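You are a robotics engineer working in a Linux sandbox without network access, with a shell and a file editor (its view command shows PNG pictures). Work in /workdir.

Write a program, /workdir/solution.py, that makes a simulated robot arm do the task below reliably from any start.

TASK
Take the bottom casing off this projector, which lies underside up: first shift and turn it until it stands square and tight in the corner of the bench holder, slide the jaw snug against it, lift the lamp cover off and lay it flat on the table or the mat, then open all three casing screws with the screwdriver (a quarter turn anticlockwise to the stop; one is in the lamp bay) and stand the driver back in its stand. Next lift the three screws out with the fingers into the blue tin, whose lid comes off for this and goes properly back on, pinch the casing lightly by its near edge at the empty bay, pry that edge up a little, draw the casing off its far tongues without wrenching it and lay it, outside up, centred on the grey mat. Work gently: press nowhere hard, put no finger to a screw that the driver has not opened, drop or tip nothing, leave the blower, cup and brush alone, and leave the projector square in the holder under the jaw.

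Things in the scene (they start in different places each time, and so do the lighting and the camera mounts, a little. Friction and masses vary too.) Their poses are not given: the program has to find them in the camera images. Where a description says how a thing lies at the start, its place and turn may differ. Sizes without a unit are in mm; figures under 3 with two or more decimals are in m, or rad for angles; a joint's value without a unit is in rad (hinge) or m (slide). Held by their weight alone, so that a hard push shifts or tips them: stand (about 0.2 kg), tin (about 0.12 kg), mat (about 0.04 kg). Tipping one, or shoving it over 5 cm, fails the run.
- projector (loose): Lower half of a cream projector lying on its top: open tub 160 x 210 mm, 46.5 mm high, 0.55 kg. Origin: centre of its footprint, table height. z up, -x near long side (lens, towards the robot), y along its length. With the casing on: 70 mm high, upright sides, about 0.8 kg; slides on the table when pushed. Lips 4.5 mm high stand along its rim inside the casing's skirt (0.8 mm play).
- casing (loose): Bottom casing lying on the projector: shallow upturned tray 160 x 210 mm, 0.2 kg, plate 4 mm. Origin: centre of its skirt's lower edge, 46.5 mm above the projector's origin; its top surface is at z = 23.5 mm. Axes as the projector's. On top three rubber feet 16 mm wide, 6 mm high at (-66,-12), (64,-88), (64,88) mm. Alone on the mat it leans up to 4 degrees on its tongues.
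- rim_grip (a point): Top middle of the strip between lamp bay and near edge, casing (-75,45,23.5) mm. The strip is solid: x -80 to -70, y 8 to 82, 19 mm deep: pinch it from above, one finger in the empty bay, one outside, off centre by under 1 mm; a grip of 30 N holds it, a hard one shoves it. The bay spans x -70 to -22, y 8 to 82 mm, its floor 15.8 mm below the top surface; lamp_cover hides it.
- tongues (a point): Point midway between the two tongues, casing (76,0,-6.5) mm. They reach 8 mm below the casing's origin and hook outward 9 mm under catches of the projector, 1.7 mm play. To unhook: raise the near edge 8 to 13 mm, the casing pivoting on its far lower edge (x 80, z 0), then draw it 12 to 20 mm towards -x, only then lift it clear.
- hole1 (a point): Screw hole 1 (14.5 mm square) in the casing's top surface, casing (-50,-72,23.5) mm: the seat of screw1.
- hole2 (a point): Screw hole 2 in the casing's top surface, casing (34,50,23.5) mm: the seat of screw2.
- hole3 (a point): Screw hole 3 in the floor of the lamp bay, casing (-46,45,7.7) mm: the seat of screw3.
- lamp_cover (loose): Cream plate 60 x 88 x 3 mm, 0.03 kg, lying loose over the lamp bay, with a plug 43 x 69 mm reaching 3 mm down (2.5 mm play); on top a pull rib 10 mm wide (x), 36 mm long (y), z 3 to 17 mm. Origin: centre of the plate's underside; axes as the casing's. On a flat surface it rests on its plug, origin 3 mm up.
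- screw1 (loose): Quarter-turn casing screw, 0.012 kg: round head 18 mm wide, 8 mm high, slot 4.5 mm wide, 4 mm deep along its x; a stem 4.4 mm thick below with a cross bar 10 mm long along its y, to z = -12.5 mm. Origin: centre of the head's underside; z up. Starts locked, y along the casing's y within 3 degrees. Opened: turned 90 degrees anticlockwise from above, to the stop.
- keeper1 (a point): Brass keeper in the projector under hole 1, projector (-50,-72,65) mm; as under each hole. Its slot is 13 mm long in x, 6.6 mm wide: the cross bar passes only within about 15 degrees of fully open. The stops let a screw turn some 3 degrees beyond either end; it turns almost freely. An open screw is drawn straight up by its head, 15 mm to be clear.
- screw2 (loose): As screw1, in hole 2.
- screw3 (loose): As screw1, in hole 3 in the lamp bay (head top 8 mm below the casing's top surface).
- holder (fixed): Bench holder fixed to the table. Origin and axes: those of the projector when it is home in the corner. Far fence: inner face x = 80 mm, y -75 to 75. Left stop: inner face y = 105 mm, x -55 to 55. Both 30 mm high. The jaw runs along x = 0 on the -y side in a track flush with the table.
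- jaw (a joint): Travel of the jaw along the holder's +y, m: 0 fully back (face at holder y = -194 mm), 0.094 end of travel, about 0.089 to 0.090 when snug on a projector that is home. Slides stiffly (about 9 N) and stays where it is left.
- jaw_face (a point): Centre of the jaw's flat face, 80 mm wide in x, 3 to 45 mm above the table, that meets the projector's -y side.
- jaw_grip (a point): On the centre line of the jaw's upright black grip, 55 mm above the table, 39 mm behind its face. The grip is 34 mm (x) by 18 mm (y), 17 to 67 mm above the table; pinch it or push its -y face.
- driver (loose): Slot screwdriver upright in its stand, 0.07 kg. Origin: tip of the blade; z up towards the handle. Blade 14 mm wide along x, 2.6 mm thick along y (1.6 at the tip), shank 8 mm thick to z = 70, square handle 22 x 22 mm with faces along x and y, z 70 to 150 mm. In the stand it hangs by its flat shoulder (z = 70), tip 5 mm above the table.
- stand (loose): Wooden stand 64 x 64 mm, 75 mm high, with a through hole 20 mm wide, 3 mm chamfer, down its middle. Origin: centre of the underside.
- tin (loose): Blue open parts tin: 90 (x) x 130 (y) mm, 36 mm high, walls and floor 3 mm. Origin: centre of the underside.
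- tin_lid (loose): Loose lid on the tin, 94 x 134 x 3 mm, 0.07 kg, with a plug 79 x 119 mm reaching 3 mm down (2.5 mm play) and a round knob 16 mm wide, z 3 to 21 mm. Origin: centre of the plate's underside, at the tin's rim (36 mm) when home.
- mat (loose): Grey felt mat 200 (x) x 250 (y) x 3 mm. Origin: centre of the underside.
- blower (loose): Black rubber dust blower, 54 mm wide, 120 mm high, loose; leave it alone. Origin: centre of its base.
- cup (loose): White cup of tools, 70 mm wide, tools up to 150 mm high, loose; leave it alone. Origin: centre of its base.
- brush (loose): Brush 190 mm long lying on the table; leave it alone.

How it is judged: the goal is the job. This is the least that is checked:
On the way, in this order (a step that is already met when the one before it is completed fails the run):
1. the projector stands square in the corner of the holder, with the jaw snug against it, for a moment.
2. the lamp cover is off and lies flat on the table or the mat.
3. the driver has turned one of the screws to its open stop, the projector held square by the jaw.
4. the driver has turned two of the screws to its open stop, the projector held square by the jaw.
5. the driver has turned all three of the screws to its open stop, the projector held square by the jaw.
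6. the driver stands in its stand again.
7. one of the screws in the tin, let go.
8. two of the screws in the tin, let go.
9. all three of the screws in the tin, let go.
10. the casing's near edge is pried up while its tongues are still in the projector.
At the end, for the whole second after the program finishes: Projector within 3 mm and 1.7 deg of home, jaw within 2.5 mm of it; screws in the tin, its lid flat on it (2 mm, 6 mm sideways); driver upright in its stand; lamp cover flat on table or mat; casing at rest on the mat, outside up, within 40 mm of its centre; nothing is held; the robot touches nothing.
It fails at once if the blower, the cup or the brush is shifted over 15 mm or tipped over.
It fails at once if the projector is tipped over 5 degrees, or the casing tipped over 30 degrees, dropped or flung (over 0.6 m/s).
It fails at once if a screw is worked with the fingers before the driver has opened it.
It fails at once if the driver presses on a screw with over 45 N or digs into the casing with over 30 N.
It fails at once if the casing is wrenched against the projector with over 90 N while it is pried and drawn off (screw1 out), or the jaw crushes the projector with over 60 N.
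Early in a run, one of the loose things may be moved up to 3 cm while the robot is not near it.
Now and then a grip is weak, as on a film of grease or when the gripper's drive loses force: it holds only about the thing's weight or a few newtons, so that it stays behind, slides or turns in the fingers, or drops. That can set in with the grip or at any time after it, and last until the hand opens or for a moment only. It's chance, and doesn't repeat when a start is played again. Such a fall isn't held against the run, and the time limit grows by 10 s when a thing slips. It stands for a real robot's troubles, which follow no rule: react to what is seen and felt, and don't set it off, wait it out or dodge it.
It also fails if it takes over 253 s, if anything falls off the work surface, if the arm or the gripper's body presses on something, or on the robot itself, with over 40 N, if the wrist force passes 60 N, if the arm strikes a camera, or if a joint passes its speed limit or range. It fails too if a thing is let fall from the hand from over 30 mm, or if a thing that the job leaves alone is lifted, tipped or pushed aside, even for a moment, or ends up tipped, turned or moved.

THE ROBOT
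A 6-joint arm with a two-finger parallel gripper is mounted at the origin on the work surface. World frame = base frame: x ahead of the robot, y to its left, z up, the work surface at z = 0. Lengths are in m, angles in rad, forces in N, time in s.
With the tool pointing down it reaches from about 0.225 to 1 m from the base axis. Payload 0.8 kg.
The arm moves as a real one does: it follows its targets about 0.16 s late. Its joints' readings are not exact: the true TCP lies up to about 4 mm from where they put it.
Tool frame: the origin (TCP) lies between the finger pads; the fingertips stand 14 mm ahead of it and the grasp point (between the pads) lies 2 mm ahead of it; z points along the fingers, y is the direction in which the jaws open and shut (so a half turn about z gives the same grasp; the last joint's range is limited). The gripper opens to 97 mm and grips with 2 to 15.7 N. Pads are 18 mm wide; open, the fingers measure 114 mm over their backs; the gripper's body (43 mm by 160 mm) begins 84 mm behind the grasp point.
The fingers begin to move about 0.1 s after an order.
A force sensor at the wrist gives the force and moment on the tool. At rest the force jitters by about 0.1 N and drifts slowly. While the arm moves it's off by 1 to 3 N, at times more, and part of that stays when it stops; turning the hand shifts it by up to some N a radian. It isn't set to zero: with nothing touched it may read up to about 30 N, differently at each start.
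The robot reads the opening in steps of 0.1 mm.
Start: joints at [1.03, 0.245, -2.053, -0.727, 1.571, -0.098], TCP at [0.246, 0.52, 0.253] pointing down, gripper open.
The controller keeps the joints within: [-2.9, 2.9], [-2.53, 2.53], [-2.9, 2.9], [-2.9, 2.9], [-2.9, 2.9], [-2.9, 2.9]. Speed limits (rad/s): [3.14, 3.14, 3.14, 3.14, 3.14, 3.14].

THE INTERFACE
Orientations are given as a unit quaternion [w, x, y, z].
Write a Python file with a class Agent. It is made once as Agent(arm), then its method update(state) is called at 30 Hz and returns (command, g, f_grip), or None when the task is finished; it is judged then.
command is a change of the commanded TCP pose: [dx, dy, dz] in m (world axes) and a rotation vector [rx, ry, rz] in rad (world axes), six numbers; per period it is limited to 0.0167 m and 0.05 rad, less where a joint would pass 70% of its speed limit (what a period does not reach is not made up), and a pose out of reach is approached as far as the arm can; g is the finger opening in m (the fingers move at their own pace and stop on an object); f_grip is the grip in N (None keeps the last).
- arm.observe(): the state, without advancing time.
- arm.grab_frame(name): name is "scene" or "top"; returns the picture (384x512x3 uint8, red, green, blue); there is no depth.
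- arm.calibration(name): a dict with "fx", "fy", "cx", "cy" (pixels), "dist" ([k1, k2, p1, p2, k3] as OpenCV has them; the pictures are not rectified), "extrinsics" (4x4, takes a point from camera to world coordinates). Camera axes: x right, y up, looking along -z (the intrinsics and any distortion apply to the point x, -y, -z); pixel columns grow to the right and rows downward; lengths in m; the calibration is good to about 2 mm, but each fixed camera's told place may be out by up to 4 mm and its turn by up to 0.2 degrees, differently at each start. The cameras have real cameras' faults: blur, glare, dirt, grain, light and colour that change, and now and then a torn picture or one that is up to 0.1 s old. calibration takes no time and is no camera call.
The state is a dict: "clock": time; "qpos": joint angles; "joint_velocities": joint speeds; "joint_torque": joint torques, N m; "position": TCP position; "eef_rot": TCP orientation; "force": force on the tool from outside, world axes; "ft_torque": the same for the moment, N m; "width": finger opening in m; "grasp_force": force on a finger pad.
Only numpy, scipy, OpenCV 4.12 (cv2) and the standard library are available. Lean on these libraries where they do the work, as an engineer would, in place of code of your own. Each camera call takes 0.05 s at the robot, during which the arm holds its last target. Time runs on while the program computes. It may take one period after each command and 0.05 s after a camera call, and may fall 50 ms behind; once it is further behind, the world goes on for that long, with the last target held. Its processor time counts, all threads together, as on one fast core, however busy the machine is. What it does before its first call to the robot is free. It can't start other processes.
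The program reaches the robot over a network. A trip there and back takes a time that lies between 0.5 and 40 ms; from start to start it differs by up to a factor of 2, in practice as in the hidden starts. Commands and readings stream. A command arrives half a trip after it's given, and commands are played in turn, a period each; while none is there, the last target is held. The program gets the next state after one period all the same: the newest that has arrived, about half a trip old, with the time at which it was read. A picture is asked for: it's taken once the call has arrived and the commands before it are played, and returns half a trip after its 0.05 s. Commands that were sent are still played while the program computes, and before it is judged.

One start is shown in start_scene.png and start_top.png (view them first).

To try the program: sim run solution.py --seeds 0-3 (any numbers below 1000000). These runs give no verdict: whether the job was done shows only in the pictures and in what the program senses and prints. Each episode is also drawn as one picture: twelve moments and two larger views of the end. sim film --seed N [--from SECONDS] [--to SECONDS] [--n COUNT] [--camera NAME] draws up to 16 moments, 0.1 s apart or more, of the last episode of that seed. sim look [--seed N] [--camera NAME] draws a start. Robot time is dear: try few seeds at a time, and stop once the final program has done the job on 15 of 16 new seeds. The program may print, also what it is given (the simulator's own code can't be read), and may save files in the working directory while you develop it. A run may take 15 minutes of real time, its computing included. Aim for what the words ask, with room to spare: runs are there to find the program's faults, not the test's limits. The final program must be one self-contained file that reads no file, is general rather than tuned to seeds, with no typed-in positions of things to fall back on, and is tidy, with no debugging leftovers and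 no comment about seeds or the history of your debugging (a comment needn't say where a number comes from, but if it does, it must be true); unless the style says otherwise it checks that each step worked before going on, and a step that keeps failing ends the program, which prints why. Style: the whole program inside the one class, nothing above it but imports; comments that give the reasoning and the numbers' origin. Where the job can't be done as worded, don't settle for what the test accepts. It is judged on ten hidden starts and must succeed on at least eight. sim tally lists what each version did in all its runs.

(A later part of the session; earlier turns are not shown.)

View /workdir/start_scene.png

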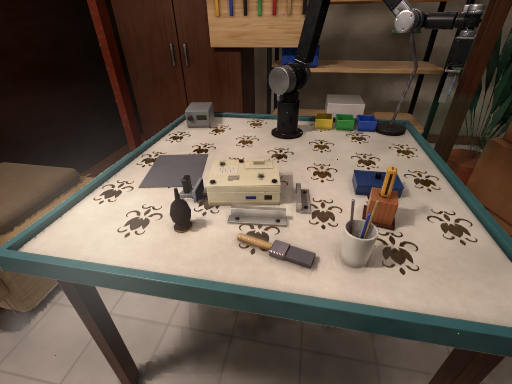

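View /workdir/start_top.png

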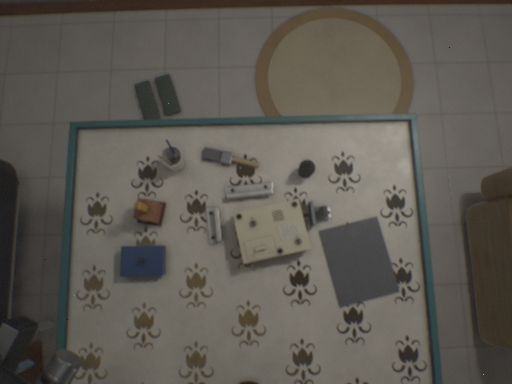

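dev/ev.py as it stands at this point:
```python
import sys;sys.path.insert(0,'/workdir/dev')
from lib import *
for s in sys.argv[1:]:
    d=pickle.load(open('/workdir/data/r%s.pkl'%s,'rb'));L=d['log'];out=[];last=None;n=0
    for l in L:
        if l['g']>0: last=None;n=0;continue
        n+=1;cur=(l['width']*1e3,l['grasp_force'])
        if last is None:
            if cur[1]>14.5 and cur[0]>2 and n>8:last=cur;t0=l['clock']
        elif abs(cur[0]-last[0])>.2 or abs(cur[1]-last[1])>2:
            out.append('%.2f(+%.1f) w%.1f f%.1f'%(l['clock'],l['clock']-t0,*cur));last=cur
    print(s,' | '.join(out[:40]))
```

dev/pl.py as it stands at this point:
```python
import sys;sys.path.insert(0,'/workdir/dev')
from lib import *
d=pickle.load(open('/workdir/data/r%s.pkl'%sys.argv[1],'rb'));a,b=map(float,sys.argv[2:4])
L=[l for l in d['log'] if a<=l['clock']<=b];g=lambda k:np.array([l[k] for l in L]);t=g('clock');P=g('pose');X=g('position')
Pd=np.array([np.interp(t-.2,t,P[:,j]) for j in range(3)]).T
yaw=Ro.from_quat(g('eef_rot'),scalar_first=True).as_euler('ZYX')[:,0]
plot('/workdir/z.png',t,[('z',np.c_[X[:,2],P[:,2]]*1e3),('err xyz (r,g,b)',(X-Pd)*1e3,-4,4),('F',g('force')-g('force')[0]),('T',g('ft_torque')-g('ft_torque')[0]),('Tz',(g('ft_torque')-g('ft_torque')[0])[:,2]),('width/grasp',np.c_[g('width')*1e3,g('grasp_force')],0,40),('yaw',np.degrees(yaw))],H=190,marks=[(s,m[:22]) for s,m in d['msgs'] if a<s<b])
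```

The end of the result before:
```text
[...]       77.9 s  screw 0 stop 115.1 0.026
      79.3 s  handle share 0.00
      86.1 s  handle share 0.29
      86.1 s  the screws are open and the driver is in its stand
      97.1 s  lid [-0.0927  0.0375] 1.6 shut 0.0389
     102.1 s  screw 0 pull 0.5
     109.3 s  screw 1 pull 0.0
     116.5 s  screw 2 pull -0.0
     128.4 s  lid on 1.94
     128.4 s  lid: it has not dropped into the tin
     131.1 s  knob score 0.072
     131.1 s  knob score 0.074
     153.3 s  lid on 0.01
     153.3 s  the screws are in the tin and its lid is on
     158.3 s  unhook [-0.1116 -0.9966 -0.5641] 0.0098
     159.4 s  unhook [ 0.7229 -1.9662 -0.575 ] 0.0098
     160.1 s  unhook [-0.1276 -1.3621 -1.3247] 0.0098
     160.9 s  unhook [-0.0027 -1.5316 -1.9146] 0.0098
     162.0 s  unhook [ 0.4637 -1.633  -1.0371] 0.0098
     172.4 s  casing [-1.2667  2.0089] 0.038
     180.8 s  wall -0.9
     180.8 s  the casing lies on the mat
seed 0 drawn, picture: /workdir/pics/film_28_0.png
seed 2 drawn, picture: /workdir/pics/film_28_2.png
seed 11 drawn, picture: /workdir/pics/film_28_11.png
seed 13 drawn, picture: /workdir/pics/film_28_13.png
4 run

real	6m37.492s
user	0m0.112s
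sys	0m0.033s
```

```bash
cd /workdir; python3 dev/ev.py 0 2 11 13; python3 dev/pl.py 11 88 131; python3 - <<'E'
import pickle,cv2,numpy as np
T=[]
for s,ts in((11,(100,133,179)),(13,(97,131,172))):
    d=pickle.load(open('data/r%d.pkl'%s,'rb'))
    T.append(np.hstack([cv2.resize((min(d['pics'],key=lambda p:abs(p[0]-t))[1][110:384,50:450].astype(np.float32)*200).clip(0,255).astype(np.uint8),None,fx=1.6,fy=1.6,interpolation=cv2.INTER_CUBIC) for t in ts]))
cv2.imwrite('z1.png',np.vstack(T)[:,:,::-1])
E
```

View /workdir/z.png

View /workdir/z1.png

```text
0 119.06(+1.5) w16.5 f6.6 | 119.09(+1.5) w17.1 f2.1 | 119.12(+1.5) w17.5 f1.0 | 119.16(+1.6) w15.8 f2.2 | 119.19(+1.6) w14.5 f15.7 | 119.26(+1.7) w14.2 f15.7
2 
11 43.90(+0.3) w9.8 f20.8 | 44.00(+0.4) w9.8 f18.3 | 103.57(+0.4) w16.4 f11.8 | 103.60(+0.4) w16.9 f3.7 | 103.63(+0.4) w17.4 f1.4 | 103.70(+0.5) w16.9 f1.5 | 103.73(+0.5) w15.5 f16.8 | 103.77(+0.6) w15.1 f21.6
13 42.49(+0.4) w9.8 f19.0 | 101.34(+0.2) w16.6 f11.8 | 101.38(+0.2) w17.1 f3.9 | 101.41(+0.2) w17.5 f2.6 | 101.54(+0.4) w16.8 f16.0 | 101.58(+0.4) w16.3 f15.7 | 150.12(+1.8) w15.6 f8.8 | 150.16(+1.8) w15.8 f5.4 | 150.19(+1.8) w15.4 f15.7
```

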